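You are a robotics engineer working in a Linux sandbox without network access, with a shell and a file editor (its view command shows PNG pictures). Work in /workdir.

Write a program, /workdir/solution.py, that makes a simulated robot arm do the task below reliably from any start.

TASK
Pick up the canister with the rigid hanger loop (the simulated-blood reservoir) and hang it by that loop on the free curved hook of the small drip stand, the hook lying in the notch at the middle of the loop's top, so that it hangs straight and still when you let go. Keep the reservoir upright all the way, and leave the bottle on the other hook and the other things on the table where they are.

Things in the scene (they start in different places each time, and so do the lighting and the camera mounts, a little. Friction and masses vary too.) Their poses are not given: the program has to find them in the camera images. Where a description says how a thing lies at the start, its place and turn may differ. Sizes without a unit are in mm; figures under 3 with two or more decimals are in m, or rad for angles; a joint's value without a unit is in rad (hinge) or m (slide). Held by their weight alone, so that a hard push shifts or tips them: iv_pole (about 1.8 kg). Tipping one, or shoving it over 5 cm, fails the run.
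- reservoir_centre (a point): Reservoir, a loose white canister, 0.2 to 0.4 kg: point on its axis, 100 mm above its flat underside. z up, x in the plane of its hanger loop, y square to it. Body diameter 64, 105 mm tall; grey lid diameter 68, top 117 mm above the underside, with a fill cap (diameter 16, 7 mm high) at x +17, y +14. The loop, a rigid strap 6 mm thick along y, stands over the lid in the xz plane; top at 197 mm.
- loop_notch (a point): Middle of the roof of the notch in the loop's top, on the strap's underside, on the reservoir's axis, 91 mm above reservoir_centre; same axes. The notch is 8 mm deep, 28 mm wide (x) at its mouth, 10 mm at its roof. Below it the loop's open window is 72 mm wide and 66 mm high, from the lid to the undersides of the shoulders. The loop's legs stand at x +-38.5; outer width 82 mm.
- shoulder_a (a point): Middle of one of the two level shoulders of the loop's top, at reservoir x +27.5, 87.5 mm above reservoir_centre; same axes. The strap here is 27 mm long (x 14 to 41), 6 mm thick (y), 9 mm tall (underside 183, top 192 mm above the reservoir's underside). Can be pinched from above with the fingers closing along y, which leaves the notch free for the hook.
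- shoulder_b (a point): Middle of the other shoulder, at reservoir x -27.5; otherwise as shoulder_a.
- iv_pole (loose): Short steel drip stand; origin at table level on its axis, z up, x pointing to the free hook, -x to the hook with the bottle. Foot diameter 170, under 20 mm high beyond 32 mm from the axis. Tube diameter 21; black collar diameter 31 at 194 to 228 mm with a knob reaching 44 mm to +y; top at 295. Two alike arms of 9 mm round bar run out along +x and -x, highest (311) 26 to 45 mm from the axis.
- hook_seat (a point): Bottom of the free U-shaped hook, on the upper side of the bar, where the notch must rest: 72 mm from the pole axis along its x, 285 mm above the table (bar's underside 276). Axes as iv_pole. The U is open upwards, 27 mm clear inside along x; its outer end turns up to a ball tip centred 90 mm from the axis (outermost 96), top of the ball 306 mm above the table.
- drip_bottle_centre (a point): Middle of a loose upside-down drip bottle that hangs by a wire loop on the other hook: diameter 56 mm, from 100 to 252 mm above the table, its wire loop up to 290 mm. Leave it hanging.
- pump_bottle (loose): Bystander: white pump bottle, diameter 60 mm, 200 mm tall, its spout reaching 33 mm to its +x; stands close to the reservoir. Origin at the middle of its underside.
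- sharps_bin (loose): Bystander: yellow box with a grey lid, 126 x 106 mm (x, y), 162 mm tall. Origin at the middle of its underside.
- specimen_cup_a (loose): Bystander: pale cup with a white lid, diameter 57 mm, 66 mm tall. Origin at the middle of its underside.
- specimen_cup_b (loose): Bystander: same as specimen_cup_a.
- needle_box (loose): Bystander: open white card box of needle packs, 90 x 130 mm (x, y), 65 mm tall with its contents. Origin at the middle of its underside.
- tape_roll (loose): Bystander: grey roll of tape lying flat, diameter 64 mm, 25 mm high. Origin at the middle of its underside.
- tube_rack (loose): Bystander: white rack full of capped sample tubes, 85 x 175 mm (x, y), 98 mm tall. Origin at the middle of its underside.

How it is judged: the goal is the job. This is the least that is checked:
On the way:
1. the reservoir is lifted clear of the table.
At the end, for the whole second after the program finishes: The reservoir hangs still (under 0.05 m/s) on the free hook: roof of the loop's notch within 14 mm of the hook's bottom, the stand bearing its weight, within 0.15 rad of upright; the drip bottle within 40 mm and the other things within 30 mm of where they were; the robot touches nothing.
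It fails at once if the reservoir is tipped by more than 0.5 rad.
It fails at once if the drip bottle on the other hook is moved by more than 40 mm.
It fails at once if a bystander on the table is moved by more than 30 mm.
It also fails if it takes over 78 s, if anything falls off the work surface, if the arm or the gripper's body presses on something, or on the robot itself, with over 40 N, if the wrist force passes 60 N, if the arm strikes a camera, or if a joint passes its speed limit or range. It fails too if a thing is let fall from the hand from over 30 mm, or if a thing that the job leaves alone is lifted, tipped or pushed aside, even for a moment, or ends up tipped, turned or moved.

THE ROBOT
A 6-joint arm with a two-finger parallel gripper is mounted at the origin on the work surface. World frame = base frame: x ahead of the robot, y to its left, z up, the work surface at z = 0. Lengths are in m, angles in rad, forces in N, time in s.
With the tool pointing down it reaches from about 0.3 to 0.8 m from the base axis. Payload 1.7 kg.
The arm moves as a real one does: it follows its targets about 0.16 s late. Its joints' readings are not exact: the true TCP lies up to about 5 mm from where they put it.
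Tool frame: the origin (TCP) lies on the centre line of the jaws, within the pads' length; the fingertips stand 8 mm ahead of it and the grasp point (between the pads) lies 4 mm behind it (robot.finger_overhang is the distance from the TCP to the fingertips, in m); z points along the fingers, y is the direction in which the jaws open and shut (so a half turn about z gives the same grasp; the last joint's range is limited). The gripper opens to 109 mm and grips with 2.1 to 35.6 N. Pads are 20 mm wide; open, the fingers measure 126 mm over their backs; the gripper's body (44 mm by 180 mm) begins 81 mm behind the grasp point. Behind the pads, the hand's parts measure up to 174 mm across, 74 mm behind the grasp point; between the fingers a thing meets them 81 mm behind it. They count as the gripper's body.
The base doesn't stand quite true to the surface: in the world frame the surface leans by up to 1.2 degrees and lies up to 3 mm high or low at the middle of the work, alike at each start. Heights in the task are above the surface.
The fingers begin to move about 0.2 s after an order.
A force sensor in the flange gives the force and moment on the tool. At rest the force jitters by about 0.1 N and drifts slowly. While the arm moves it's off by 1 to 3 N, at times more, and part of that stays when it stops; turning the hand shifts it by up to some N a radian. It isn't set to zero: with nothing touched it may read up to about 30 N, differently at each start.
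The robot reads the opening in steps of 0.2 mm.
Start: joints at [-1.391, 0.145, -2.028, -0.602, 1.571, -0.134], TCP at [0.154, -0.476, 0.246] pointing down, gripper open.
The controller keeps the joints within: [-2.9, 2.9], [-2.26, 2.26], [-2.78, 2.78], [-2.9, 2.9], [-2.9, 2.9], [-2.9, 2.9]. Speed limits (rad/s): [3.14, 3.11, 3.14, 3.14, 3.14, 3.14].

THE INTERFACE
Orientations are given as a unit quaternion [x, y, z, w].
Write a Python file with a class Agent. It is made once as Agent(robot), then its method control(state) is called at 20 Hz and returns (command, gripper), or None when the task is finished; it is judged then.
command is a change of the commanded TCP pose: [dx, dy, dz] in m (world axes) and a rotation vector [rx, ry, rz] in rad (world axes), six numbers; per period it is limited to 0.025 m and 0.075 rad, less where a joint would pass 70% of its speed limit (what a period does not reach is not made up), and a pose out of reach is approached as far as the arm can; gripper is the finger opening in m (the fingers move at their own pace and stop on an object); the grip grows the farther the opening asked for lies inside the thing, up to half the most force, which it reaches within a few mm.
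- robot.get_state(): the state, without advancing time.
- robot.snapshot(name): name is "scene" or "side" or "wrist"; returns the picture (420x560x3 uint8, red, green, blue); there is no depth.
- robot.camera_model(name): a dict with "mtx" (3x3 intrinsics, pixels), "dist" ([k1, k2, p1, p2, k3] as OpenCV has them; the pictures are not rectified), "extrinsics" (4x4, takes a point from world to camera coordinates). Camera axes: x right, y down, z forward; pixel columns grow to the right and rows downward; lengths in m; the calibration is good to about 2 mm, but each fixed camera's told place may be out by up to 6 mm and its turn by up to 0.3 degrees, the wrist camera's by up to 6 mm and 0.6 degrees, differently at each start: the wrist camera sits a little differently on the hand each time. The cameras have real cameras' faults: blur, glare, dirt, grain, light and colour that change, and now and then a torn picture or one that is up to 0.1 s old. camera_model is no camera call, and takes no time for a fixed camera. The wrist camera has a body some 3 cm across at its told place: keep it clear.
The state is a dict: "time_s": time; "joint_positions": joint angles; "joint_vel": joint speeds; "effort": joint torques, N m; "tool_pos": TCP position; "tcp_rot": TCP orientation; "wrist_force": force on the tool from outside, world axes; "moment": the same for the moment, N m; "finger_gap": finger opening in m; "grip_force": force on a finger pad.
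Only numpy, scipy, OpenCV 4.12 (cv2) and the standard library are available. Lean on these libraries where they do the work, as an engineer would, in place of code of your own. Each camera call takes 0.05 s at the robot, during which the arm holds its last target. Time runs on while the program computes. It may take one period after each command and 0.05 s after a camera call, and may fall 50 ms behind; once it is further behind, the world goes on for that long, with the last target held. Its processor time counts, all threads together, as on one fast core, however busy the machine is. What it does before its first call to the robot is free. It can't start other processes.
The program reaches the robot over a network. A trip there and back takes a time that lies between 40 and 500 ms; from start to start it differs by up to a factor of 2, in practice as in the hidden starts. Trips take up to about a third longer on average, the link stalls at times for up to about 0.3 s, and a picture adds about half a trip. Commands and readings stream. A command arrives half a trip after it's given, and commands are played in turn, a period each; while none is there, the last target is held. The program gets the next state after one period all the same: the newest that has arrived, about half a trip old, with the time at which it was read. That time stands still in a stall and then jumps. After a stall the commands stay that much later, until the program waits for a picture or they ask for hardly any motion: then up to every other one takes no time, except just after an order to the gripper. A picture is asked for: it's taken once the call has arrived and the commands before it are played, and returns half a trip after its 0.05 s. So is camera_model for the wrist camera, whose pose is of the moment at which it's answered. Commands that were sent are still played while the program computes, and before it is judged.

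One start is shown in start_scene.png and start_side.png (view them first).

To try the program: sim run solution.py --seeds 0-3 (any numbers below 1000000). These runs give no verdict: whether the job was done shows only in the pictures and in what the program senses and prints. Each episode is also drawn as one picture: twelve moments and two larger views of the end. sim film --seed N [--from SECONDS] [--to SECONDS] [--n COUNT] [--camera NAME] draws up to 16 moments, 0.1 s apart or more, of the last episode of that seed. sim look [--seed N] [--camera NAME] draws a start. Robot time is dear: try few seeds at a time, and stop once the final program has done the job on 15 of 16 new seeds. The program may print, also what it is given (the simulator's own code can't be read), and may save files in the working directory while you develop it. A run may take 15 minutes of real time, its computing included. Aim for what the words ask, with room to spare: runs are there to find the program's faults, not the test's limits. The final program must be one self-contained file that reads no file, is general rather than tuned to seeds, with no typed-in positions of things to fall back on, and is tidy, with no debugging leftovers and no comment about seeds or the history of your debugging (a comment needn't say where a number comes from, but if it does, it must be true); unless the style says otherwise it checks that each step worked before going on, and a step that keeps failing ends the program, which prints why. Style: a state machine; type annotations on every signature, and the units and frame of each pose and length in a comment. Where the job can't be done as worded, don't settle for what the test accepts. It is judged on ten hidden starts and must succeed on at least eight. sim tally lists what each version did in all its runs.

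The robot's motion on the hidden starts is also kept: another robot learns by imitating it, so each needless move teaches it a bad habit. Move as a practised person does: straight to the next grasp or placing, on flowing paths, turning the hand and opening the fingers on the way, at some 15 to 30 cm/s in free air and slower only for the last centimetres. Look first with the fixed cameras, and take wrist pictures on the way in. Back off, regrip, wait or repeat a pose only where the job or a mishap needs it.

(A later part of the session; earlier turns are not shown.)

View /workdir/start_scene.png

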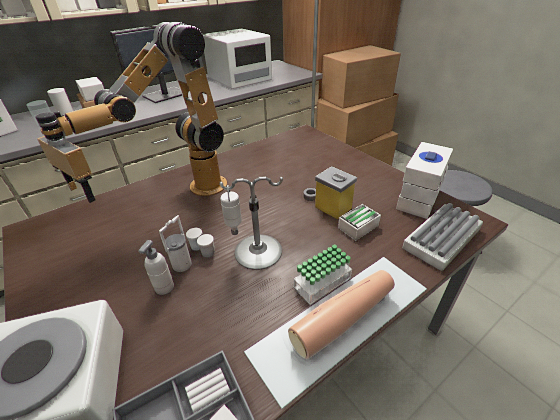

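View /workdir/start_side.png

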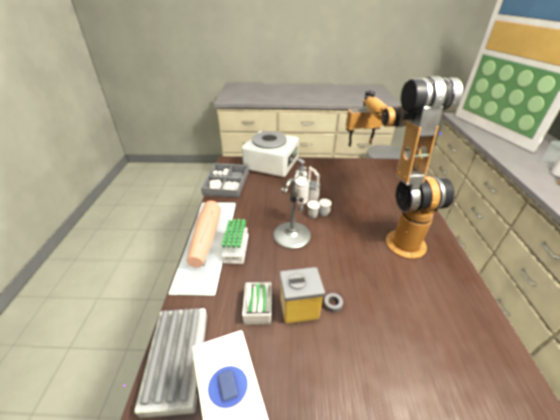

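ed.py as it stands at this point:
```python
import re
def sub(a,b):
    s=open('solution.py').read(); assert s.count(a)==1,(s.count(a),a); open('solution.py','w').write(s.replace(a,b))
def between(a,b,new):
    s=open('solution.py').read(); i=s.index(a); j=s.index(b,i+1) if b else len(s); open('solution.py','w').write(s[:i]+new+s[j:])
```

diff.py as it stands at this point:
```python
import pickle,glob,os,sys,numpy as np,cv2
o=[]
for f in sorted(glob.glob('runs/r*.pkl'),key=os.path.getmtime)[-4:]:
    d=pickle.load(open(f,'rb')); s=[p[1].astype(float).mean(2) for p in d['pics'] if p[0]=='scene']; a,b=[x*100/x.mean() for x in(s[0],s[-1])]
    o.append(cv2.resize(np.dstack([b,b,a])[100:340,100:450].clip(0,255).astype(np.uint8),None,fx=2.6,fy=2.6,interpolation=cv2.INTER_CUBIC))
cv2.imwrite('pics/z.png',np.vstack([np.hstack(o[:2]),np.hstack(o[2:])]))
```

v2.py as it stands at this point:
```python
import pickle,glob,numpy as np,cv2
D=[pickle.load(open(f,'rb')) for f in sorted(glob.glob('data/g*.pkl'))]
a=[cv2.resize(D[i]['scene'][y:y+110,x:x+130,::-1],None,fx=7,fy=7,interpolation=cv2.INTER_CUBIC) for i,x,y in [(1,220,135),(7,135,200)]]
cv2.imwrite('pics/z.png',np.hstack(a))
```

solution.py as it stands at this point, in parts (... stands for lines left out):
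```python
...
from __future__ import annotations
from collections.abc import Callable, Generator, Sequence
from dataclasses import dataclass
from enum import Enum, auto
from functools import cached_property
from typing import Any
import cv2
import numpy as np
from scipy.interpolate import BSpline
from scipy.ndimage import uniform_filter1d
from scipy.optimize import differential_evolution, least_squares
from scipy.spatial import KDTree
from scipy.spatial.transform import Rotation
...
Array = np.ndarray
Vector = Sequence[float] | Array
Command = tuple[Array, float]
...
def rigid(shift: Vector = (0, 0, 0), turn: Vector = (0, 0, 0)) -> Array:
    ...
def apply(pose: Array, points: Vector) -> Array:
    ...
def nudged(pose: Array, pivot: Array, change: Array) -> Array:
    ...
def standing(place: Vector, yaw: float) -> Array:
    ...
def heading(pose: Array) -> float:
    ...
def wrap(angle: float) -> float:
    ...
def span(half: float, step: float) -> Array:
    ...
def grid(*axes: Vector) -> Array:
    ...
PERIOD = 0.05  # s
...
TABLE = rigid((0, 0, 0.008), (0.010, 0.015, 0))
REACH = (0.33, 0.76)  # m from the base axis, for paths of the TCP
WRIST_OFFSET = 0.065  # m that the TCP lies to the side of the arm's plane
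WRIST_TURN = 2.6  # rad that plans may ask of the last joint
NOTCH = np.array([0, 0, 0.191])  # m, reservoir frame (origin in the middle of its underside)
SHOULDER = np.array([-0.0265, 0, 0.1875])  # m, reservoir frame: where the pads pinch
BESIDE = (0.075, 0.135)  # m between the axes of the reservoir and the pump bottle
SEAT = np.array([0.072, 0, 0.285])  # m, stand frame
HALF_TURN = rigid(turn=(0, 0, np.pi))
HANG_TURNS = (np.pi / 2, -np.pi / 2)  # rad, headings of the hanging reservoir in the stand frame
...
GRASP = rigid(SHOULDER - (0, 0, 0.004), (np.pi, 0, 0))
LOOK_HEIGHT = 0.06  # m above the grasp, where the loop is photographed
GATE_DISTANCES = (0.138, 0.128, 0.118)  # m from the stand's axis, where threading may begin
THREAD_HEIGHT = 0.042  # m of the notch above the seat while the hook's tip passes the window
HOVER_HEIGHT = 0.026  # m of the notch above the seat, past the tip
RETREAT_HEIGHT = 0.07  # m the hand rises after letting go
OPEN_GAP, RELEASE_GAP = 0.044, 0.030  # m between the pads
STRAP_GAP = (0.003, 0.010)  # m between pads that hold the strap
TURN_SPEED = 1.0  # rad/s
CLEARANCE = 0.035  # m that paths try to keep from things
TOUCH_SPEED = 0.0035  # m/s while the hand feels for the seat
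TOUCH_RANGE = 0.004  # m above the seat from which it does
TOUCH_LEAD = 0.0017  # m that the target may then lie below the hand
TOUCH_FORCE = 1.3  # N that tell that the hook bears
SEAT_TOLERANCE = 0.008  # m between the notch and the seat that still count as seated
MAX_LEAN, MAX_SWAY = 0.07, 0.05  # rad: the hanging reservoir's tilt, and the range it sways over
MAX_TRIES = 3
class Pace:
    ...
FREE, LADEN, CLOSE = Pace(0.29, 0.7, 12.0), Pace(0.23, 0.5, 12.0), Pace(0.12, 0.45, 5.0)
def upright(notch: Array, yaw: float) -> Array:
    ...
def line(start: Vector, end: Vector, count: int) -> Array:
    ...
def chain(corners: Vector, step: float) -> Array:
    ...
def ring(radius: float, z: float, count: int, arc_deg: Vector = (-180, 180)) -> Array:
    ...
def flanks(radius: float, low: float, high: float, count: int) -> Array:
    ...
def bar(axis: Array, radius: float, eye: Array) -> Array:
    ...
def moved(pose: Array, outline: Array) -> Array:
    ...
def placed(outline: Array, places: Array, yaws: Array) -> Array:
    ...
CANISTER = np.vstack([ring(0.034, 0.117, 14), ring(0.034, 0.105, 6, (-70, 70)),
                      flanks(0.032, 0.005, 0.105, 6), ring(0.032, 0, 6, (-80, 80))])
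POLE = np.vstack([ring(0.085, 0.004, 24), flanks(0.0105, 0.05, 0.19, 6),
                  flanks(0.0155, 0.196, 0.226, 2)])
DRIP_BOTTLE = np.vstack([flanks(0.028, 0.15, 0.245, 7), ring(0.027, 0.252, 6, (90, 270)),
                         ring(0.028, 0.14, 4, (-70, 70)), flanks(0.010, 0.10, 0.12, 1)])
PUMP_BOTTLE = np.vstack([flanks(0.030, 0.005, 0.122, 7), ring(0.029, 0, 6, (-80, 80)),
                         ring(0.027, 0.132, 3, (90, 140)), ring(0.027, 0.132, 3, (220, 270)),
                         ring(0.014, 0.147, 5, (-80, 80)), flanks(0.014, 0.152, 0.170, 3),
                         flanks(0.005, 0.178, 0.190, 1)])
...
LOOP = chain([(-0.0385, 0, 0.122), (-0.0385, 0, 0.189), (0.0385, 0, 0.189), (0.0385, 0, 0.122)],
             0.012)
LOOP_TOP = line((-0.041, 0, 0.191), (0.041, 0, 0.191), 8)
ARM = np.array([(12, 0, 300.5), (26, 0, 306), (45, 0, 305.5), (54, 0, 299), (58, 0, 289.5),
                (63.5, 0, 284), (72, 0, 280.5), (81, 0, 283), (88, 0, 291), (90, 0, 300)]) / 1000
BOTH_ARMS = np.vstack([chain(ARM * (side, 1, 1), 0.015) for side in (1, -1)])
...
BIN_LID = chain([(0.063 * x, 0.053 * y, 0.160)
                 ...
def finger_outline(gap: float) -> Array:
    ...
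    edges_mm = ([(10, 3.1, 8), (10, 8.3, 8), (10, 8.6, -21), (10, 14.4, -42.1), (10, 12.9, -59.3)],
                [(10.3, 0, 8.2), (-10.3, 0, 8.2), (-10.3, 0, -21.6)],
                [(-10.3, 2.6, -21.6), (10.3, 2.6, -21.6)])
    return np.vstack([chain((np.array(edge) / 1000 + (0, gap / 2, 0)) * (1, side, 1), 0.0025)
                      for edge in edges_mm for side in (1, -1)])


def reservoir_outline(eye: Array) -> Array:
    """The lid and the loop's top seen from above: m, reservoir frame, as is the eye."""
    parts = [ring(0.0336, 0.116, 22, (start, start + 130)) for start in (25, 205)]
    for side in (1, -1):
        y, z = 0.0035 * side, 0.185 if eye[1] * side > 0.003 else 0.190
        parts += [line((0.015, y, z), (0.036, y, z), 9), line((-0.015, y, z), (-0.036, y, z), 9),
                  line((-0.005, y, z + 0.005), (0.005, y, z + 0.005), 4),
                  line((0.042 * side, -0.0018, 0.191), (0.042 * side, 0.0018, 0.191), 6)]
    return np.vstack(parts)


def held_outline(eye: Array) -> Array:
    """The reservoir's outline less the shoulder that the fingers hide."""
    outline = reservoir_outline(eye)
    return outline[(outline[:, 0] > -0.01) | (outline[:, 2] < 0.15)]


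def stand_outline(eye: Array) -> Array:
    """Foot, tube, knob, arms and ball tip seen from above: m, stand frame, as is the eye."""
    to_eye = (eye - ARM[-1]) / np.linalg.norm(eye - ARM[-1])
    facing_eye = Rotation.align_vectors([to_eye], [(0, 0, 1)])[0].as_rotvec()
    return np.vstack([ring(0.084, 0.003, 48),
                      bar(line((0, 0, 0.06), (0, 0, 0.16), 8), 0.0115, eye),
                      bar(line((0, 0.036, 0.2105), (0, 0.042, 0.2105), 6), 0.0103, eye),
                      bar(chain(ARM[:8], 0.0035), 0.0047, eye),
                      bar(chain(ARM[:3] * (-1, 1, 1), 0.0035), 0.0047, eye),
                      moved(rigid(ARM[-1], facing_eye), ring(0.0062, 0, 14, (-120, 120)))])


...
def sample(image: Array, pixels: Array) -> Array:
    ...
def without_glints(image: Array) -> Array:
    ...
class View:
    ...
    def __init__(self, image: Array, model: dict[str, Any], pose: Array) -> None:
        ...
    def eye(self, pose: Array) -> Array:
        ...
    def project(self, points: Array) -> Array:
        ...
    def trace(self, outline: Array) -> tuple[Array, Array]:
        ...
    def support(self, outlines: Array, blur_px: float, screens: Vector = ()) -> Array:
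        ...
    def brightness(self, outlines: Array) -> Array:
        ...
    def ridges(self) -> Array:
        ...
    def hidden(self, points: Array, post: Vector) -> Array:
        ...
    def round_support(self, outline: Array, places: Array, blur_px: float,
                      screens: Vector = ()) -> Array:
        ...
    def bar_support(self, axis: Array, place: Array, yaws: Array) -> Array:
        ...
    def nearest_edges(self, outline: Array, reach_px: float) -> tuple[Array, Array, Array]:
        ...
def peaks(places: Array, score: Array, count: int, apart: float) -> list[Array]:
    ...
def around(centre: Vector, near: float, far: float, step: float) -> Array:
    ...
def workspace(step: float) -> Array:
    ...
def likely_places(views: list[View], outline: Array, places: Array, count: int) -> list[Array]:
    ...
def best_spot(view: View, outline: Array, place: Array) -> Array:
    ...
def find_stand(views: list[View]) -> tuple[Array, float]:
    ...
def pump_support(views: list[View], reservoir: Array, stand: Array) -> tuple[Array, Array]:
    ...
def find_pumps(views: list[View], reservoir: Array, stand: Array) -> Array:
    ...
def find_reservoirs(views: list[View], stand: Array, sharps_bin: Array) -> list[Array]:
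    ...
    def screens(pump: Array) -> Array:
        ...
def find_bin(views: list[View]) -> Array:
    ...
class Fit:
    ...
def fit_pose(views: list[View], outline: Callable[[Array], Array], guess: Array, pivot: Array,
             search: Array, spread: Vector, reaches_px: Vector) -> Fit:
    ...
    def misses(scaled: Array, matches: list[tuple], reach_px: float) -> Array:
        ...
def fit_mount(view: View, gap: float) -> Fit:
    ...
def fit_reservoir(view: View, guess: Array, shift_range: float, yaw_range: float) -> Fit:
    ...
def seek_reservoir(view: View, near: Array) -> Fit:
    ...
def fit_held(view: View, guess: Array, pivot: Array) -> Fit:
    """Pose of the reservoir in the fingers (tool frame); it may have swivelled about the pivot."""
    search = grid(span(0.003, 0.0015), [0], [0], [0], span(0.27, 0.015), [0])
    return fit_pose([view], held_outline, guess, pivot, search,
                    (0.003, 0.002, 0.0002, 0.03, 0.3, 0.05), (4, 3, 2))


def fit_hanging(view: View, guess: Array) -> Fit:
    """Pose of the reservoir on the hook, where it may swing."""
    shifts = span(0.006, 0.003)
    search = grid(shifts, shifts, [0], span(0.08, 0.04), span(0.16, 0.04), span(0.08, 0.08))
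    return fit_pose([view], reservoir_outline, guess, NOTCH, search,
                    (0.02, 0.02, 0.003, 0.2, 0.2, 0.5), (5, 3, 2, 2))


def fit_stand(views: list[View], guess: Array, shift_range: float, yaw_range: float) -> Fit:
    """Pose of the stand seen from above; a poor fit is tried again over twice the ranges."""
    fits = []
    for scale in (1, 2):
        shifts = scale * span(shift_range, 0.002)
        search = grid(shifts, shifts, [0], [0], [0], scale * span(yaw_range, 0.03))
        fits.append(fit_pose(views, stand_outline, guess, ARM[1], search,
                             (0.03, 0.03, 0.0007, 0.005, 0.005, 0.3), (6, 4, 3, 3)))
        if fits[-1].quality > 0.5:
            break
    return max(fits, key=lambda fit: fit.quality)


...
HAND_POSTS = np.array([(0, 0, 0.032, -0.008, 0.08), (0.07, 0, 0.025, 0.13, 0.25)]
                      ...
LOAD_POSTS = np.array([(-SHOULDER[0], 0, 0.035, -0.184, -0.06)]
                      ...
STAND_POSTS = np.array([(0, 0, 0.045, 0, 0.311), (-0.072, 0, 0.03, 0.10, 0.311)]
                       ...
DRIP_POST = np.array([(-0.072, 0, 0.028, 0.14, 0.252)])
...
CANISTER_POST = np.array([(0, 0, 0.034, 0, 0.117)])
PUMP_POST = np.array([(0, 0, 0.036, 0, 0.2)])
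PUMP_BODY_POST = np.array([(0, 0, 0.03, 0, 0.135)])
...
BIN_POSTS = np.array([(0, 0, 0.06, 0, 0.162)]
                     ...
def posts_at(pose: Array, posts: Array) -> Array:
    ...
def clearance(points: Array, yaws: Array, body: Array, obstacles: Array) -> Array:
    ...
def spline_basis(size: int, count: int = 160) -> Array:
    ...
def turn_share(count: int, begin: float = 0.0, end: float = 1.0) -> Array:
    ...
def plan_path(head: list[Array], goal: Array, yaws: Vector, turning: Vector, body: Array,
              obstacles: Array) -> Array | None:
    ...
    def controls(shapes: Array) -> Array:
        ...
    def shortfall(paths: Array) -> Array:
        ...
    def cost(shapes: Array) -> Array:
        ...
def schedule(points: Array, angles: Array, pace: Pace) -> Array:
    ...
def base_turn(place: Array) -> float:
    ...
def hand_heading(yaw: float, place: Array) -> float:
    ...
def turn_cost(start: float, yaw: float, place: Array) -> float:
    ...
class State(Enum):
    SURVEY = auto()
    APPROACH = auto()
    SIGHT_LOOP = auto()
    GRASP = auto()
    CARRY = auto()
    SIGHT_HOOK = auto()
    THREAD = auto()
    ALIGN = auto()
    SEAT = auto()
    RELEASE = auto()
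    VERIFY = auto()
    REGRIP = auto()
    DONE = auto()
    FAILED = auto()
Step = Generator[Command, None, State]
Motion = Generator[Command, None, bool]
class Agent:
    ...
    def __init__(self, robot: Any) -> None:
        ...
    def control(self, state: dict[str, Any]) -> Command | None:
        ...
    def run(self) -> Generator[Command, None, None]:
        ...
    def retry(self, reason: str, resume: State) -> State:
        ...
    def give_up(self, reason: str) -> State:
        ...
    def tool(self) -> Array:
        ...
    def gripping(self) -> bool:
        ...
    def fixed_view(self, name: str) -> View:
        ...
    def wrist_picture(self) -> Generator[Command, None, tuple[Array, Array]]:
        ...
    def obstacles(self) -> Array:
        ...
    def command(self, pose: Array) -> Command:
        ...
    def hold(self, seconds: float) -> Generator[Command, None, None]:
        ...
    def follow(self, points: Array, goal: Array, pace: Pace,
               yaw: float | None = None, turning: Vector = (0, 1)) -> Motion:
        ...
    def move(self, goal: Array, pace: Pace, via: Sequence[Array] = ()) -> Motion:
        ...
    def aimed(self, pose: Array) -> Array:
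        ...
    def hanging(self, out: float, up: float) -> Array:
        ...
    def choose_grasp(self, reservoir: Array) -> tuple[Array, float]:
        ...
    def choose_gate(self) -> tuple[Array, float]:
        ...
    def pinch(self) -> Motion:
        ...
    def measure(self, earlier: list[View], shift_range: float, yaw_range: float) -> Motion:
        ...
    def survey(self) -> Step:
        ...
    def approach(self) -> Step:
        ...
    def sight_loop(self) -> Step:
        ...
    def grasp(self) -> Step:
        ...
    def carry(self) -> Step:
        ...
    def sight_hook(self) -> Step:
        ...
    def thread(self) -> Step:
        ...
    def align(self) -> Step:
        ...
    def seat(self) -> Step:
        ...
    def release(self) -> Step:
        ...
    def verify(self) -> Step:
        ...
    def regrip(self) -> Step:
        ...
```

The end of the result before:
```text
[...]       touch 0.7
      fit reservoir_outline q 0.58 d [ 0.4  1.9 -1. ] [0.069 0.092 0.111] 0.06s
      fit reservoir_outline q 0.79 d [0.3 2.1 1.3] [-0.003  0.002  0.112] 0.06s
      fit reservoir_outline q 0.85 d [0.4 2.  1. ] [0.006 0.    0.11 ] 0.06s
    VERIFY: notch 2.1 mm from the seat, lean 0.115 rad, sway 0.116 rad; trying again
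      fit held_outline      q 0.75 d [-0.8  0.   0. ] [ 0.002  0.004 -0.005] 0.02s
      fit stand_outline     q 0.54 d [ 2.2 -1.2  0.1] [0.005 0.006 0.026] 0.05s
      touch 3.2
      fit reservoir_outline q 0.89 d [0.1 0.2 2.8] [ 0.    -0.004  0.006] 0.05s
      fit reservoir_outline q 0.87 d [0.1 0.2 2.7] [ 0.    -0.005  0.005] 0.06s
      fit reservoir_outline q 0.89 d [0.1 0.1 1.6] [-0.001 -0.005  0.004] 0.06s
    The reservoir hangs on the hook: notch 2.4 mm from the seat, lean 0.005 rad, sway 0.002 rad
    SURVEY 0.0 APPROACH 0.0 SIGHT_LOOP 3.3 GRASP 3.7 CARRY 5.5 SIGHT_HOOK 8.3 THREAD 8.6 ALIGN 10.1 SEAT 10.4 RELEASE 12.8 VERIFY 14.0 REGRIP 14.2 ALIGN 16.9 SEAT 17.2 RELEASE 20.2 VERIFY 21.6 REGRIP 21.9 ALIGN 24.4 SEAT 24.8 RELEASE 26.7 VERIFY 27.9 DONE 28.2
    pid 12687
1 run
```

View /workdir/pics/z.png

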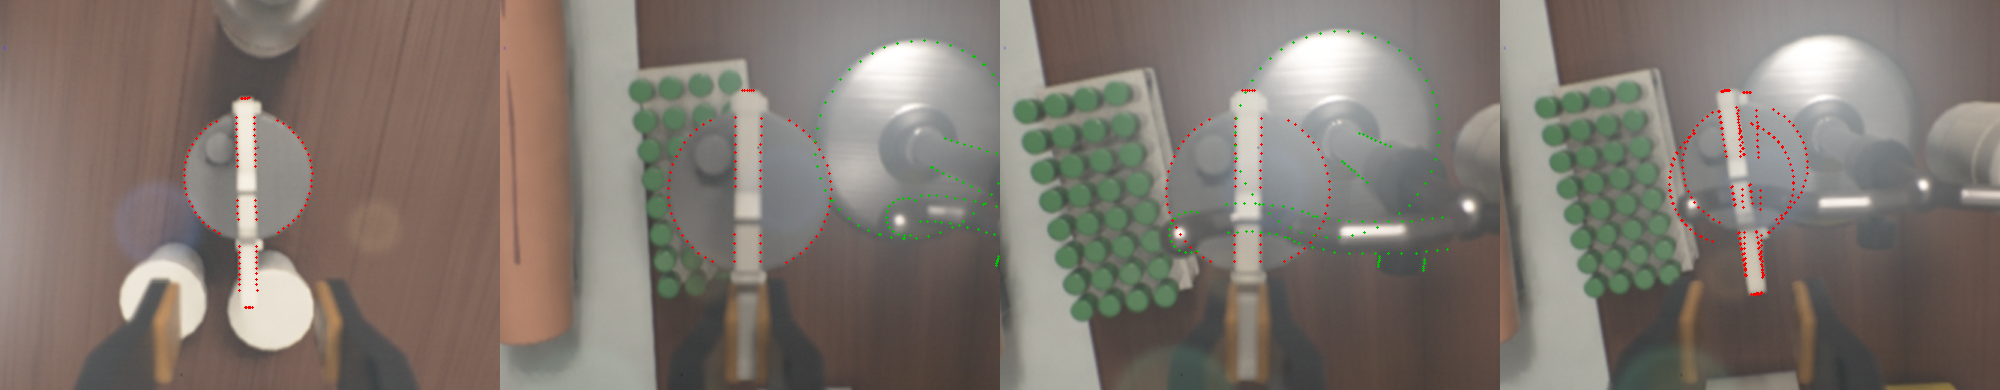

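```bash
cd /workdir; export OPENBLAS_NUM_THREADS=1; python3 - <<'E'
from ed import *
between("def fit_hanging","def fit_stand",'''def fit_hanging(view: View, guess: Array) -> Fit:
    """Pose of the reservoir on the hook: first the loop's top, then how the lid swings under it."""
    shifts = span(0.008, 0.001)
    top = fit_pose([view], loop_top_outline, guess, NOTCH,
                   grid(shifts, shifts, [0], [0], [0], span(0.35, 0.05)),
                   (0.02, 0.02, 0.002, 0.001, 0.001, 0.5), (3,))
    tilts = grid(span(0.002, 0.002), [0], [0], span(0.12, 0.015), span(0.21, 0.015), [0])
    return fit_pose([view], reservoir_outline, top.pose, NOTCH, tilts,
                    (0.003, 0.002, 0.002, 0.1, 0.2, 0.03), (3, 2))


''')
sub("def stand_outline",'''def loop_top_outline(eye: Array) -> Array:
    """The reservoir's outline less the lid."""
    outline = reservoir_outline(eye)
    return outline[outline[:, 2] > 0.15]


def stand_outline''')
E
cat > t11.py <<'E'
import pickle,glob,os,sys
import solution as S
from solution import *
from multiprocessing import Pool
np.set_printoptions(precision=1,suppress=True,linewidth=200)
FS=sorted(glob.glob('runs/r*.pkl'),key=os.path.getmtime)
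def hang(f):
    d=pickle.load(open(f,'rb')); H=[x for x in d['fits'] if x[0]=='stand_outline']; k=H[0][1]
    o=[(x[1],x[3]) for x in d['fits'] if x[0]=='reservoir_outline' and x[1]>k]; out=[]
    for j,(n,im,st) in enumerate(d['pics']):
        if n!='wrist' or j<k or st['finger_gap']<.02: continue
        a=Agent(None); a.reading=st; g=min(o,key=lambda x:abs(x[0]-j))[1]; ft=fit_hanging(View(im,d['wrist_m'],a.tool()@d['mount']),g)
        out.append((ft,Rotation.from_matrix((np.linalg.inv(g)@ft.pose)[:3,:3]).as_rotvec()))
    return out
if __name__=='__main__':
    R=Pool(4).map(hang,FS); pickle.dump({f:apply(r[-1][0].pose,NOTCH) for f,r in zip(FS,R)},open('truth.pkl','wb'))
    for f,r in zip(FS,R): print(f[5:-4],' '.join('%.2f(%d %d %d)'%(x.quality,*(1000*v)) for x,v in r))
E
python3 t11.py
cat > t12.py <<'E'
from t11 import *
TR=pickle.load(open('truth.pkl','rb'))
def one(f):
    d=pickle.load(open(f,'rb')); H=list({x[1]:x for x in d['fits'] if x[0]=='stand_outline'}.values())[:2]
    mk=getattr(S,'steel_view',lambda im,l,p:View(without_glints(im),l,p))
    V=[mk(d['pics'][x[1]][1],d['wrist_m'],x[2]) for x in H]; ref=d['stand']; g=np.random.default_rng(0); E=[]
    for k in range(6):
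        q=fit_stand(V[:1],standing(ref[:2,3]+g.normal(0,.006,2),heading(ref)+g.normal(0,.05)),.02,.18); q2=fit_stand(V,q.pose,.006,.06)
        E.append(np.r_[[(apply(np.linalg.inv(x.pose),TR[f])-SEAT)[:2]*1000 for x in(q,q2)]].ravel().tolist()+[100*wrap(heading(x.pose)-heading(ref)) for x in (q,q2)]+[q.quality*100,q2.quality*100])
    im=cv2.undistort(d['pics'][H[1][1]][1],d['wrist_m']['mtx'],d['wrist_m']['dist'])[...,::-1].astype(float); lo,hi=np.percentile(im[80:260],(1,97)); im=cv2.resize(((im-lo)/(hi-lo)*255).clip(0,255).astype(np.uint8),None,fx=1.8,fy=1.8,interpolation=cv2.INTER_CUBIC)
    for u in V[1].project(moved(q2.pose,S.stand_outline(V[1].eye(q2.pose)))[:,:3]): cv2.circle(im,tuple((u*1.8+.4).round().astype(int).tolist()),1,(0,255,0),-1)
    return np.array(E),im[140:460,350:1000] if q2.pose[:2,0]@V[1].pose[:2,0]<0 else im[140:460,:650]
R=Pool(4).map(one,FS); E=np.array([r[0] for r in R])
if len(sys.argv)>1:
  for f,e in zip(FS,E): print(f[5:-4],e.mean(0),np.ptp(e,0)[:6])
print('rms',np.sqrt((E**2).mean((0,1))).round(2).tolist(),'max',np.abs(E).max((0,1)),'minq',E.min((0,1))[-2:],'mean ptp',np.ptp(E,1).mean(0)[:6].round(2).tolist())
ims=[r[1] for r in R][-18:]; cv2.imwrite('pics/z.png',np.vstack([np.hstack(ims[i:i+3]) for i in range(0,18,3)]))
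E
python3 t12.py v
```

View /workdir/pics/z.png

```text
r6934 0.85(10 -125 0) 0.89(5 27 0) 0.84(5 -101 0) 0.84(0 58 0) 0.89(3 136 -1) 0.85(5 23 -4)
r6933 0.76(15 -71 23) 0.82(-3 41 24) 0.84(10 136 26) 0.81(4 -142 20) 0.76(-5 3 23)
r6931 0.90(4 -118 8) 0.87(0 34 2) 0.82(-4 -43 4) 0.87(-6 127 4) 0.85(0 73 5) 0.87(-1 -115 4)
r10977 0.80(4 10 0) 0.83(2 8 2) 0.83(6 9 3) 0.84(6 10 2) 0.83(4 9 4)
r10981 0.90(5 16 -4) 0.88(7 -8 -3) 0.91(4 8 -4) 0.93(4 -6 -6) 0.91(6 -9 -2)
r10976 0.87(0 5 -6) 0.88(0 -7 -4) 0.86(0 0 -4) 0.86(0 4 -5) 0.87(0 -5 -4)
r10984 0.82(-10 13 0) 0.86(-6 -9 2) 0.80(-13 -3 0) 0.81(-16 16 0) 0.81(-9 12 0)
r22226 0.76(0 13 -2) 0.85(3 -8 -1) 0.82(0 19 0)
r22231 0.82(-10 -7 81) 0.86(0 10 83) 0.88(0 20 81)
r22230 0.82(-5 0 1) 0.86(-8 -15 1) 0.85(-12 -7 3)
r22229 0.80(-1 5 -8) 0.83(-1 -10 -6) 0.82(-7 2 -10)
r26928 0.84(10 -4 1) 0.82(7 -133 2) 0.84(2 -24 0) 0.86(0 5 -11) 0.91(0 4 -12) 0.90(0 6 -11)
r26929 0.94(5 -27 -5) 0.85(5 -90 -5) 0.84(-1 67 -5) 0.86(1 6 -5) 0.88(0 1 0) 0.87(0 11 -1)
r30042 0.85(-5 -2 -4) 0.86(-9 -5 0) 0.82(-13 2 -1) 0.85(-7 1 -2)
r30041 0.92(0 -1 1) 0.91(0 -2 2) 0.91(0 -1 1) 0.91(0 -1 2)
r30043 0.88(-4 13 0) 0.86(-4 -7 0) 0.88(-2 18 0) 0.91(-4 26 0)
r30040 0.81(-13 -10 297) 0.78(-10 -17 299) 0.82(5 -3 300) 0.81(-18 -10 296)
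r12687 0.79(-5 -2 160) 0.80(-12 -4 159) 0.81(-4 -4 160) 0.78(-7 -2 129) 0.80(-2 1 111) 0.86(7 0 110) 0.87(1 -3 31) 0.87(2 -4 4) 0.87(1 -4 4)
r6934 [ 1.  -0.9  0.4 -1.6 -0.4  0.  61.7 62.6] [1.3 0.6 0.1 0.1 1.5 0.1]
r6933 [ 0.9 -0.8  1.2 -0.6 -0.2 -0.  59.6 61.4] [0.3 0.2 0.  0.  0.5 0. ]
r6931 [ 0.8 -0.1  0.  -0.4 -1.2  0.  54.1 58.9] [0.  0.1 0.  0.  0.1 0. ]
r10977 [ 0.1 -0.4  0.2 -0.3 -0.6 -0.  54.2 57.8] [0.1 0.1 0.  0.  0.1 0. ]
r10981 [ 0.9 -0.   0.7 -0.1 -0.7 -0.  60.  61.8] [0.6 0.4 0.  0.  1.3 0. ]
r10976 [ 0.4  0.7  0.6  0.3 -0.1 -0.1 58.9 61.4] [0.1 0.1 0.  0.  0.3 0. ]
r10984 [ 0.2  0.8  0.3  0.3 -0.2 -0.  55.5 56.7] [0.1 0.  0.  0.1 0.1 0.1]
r22226 [ 0.1 -1.2  0.3 -1.4 -0.7 -0.1 61.  61.9] [0.7 0.4 0.  0.  1.1 0.1]
r22231 [ 0.6 -0.2  0.5 -0.4  0.6  1.1 59.6 55.8] [1.9 0.8 1.8 1.4 2.4 3.4]
r22230 [-0.5 -0.3 -0.5 -0.6  0.7  0.1 61.9 61.4] [0.1 0.1 0.  0.  0.2 0. ]
r22229 [ 1.8  0.8  0.  -0.  -0.5 -0.  60.  64.8] [3.3 0.9 0.  0.1 2.1 0.1]
r26928 [ 0.2 -0.1  0.4 -0.2 -2.6 -0.8 53.7 55.1] [0.  0.6 0.  0.4 4.1 1.9]
r26929 [-0.3 -0.3 -0.5 -0.4  1.   0.1 61.3 58.2] [0.1 0.  0.3 0.2 1.7 0.4]
r30042 [ 0.8  2.2 -0.5 -0.3 -1.3  0.  60.8 57.1] [2.1 1.8 0.  0.1 4.  0.2]
r30041 [ 0.2  0.3  0.5  0.2 -0.4 -0.  64.4 61.1] [0. 0. 0. 0. 0. 0.]
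r30043 [ 0.6 -0.4 -0.3 -0.7  0.1  0.1 61.9 56.2] [0.1 0.1 0.1 0.  0.2 0.1]
r30040 [ 1.8  2.1  2.5  1.4 -0.7  0.2 55.1 56.1] [3.3 1.7 2.9 1.8 4.2 2.9]
r12687 [ 1.9  1.4  2.4  0.9 -4.8 -4.5 49.6 48.4] [0.  0.1 0.  0.1 0.1 0.1]
rms [1.08, 0.99, 1.0, 0.75, 1.65, 1.21, 58.66, 58.83] max [ 3.4  2.8  3.1  1.9  5.2  4.5 64.9 65.6] minq [48.7 47.7] mean ptp [0.77, 0.43, 0.31, 0.24, 1.32, 0.52]
```

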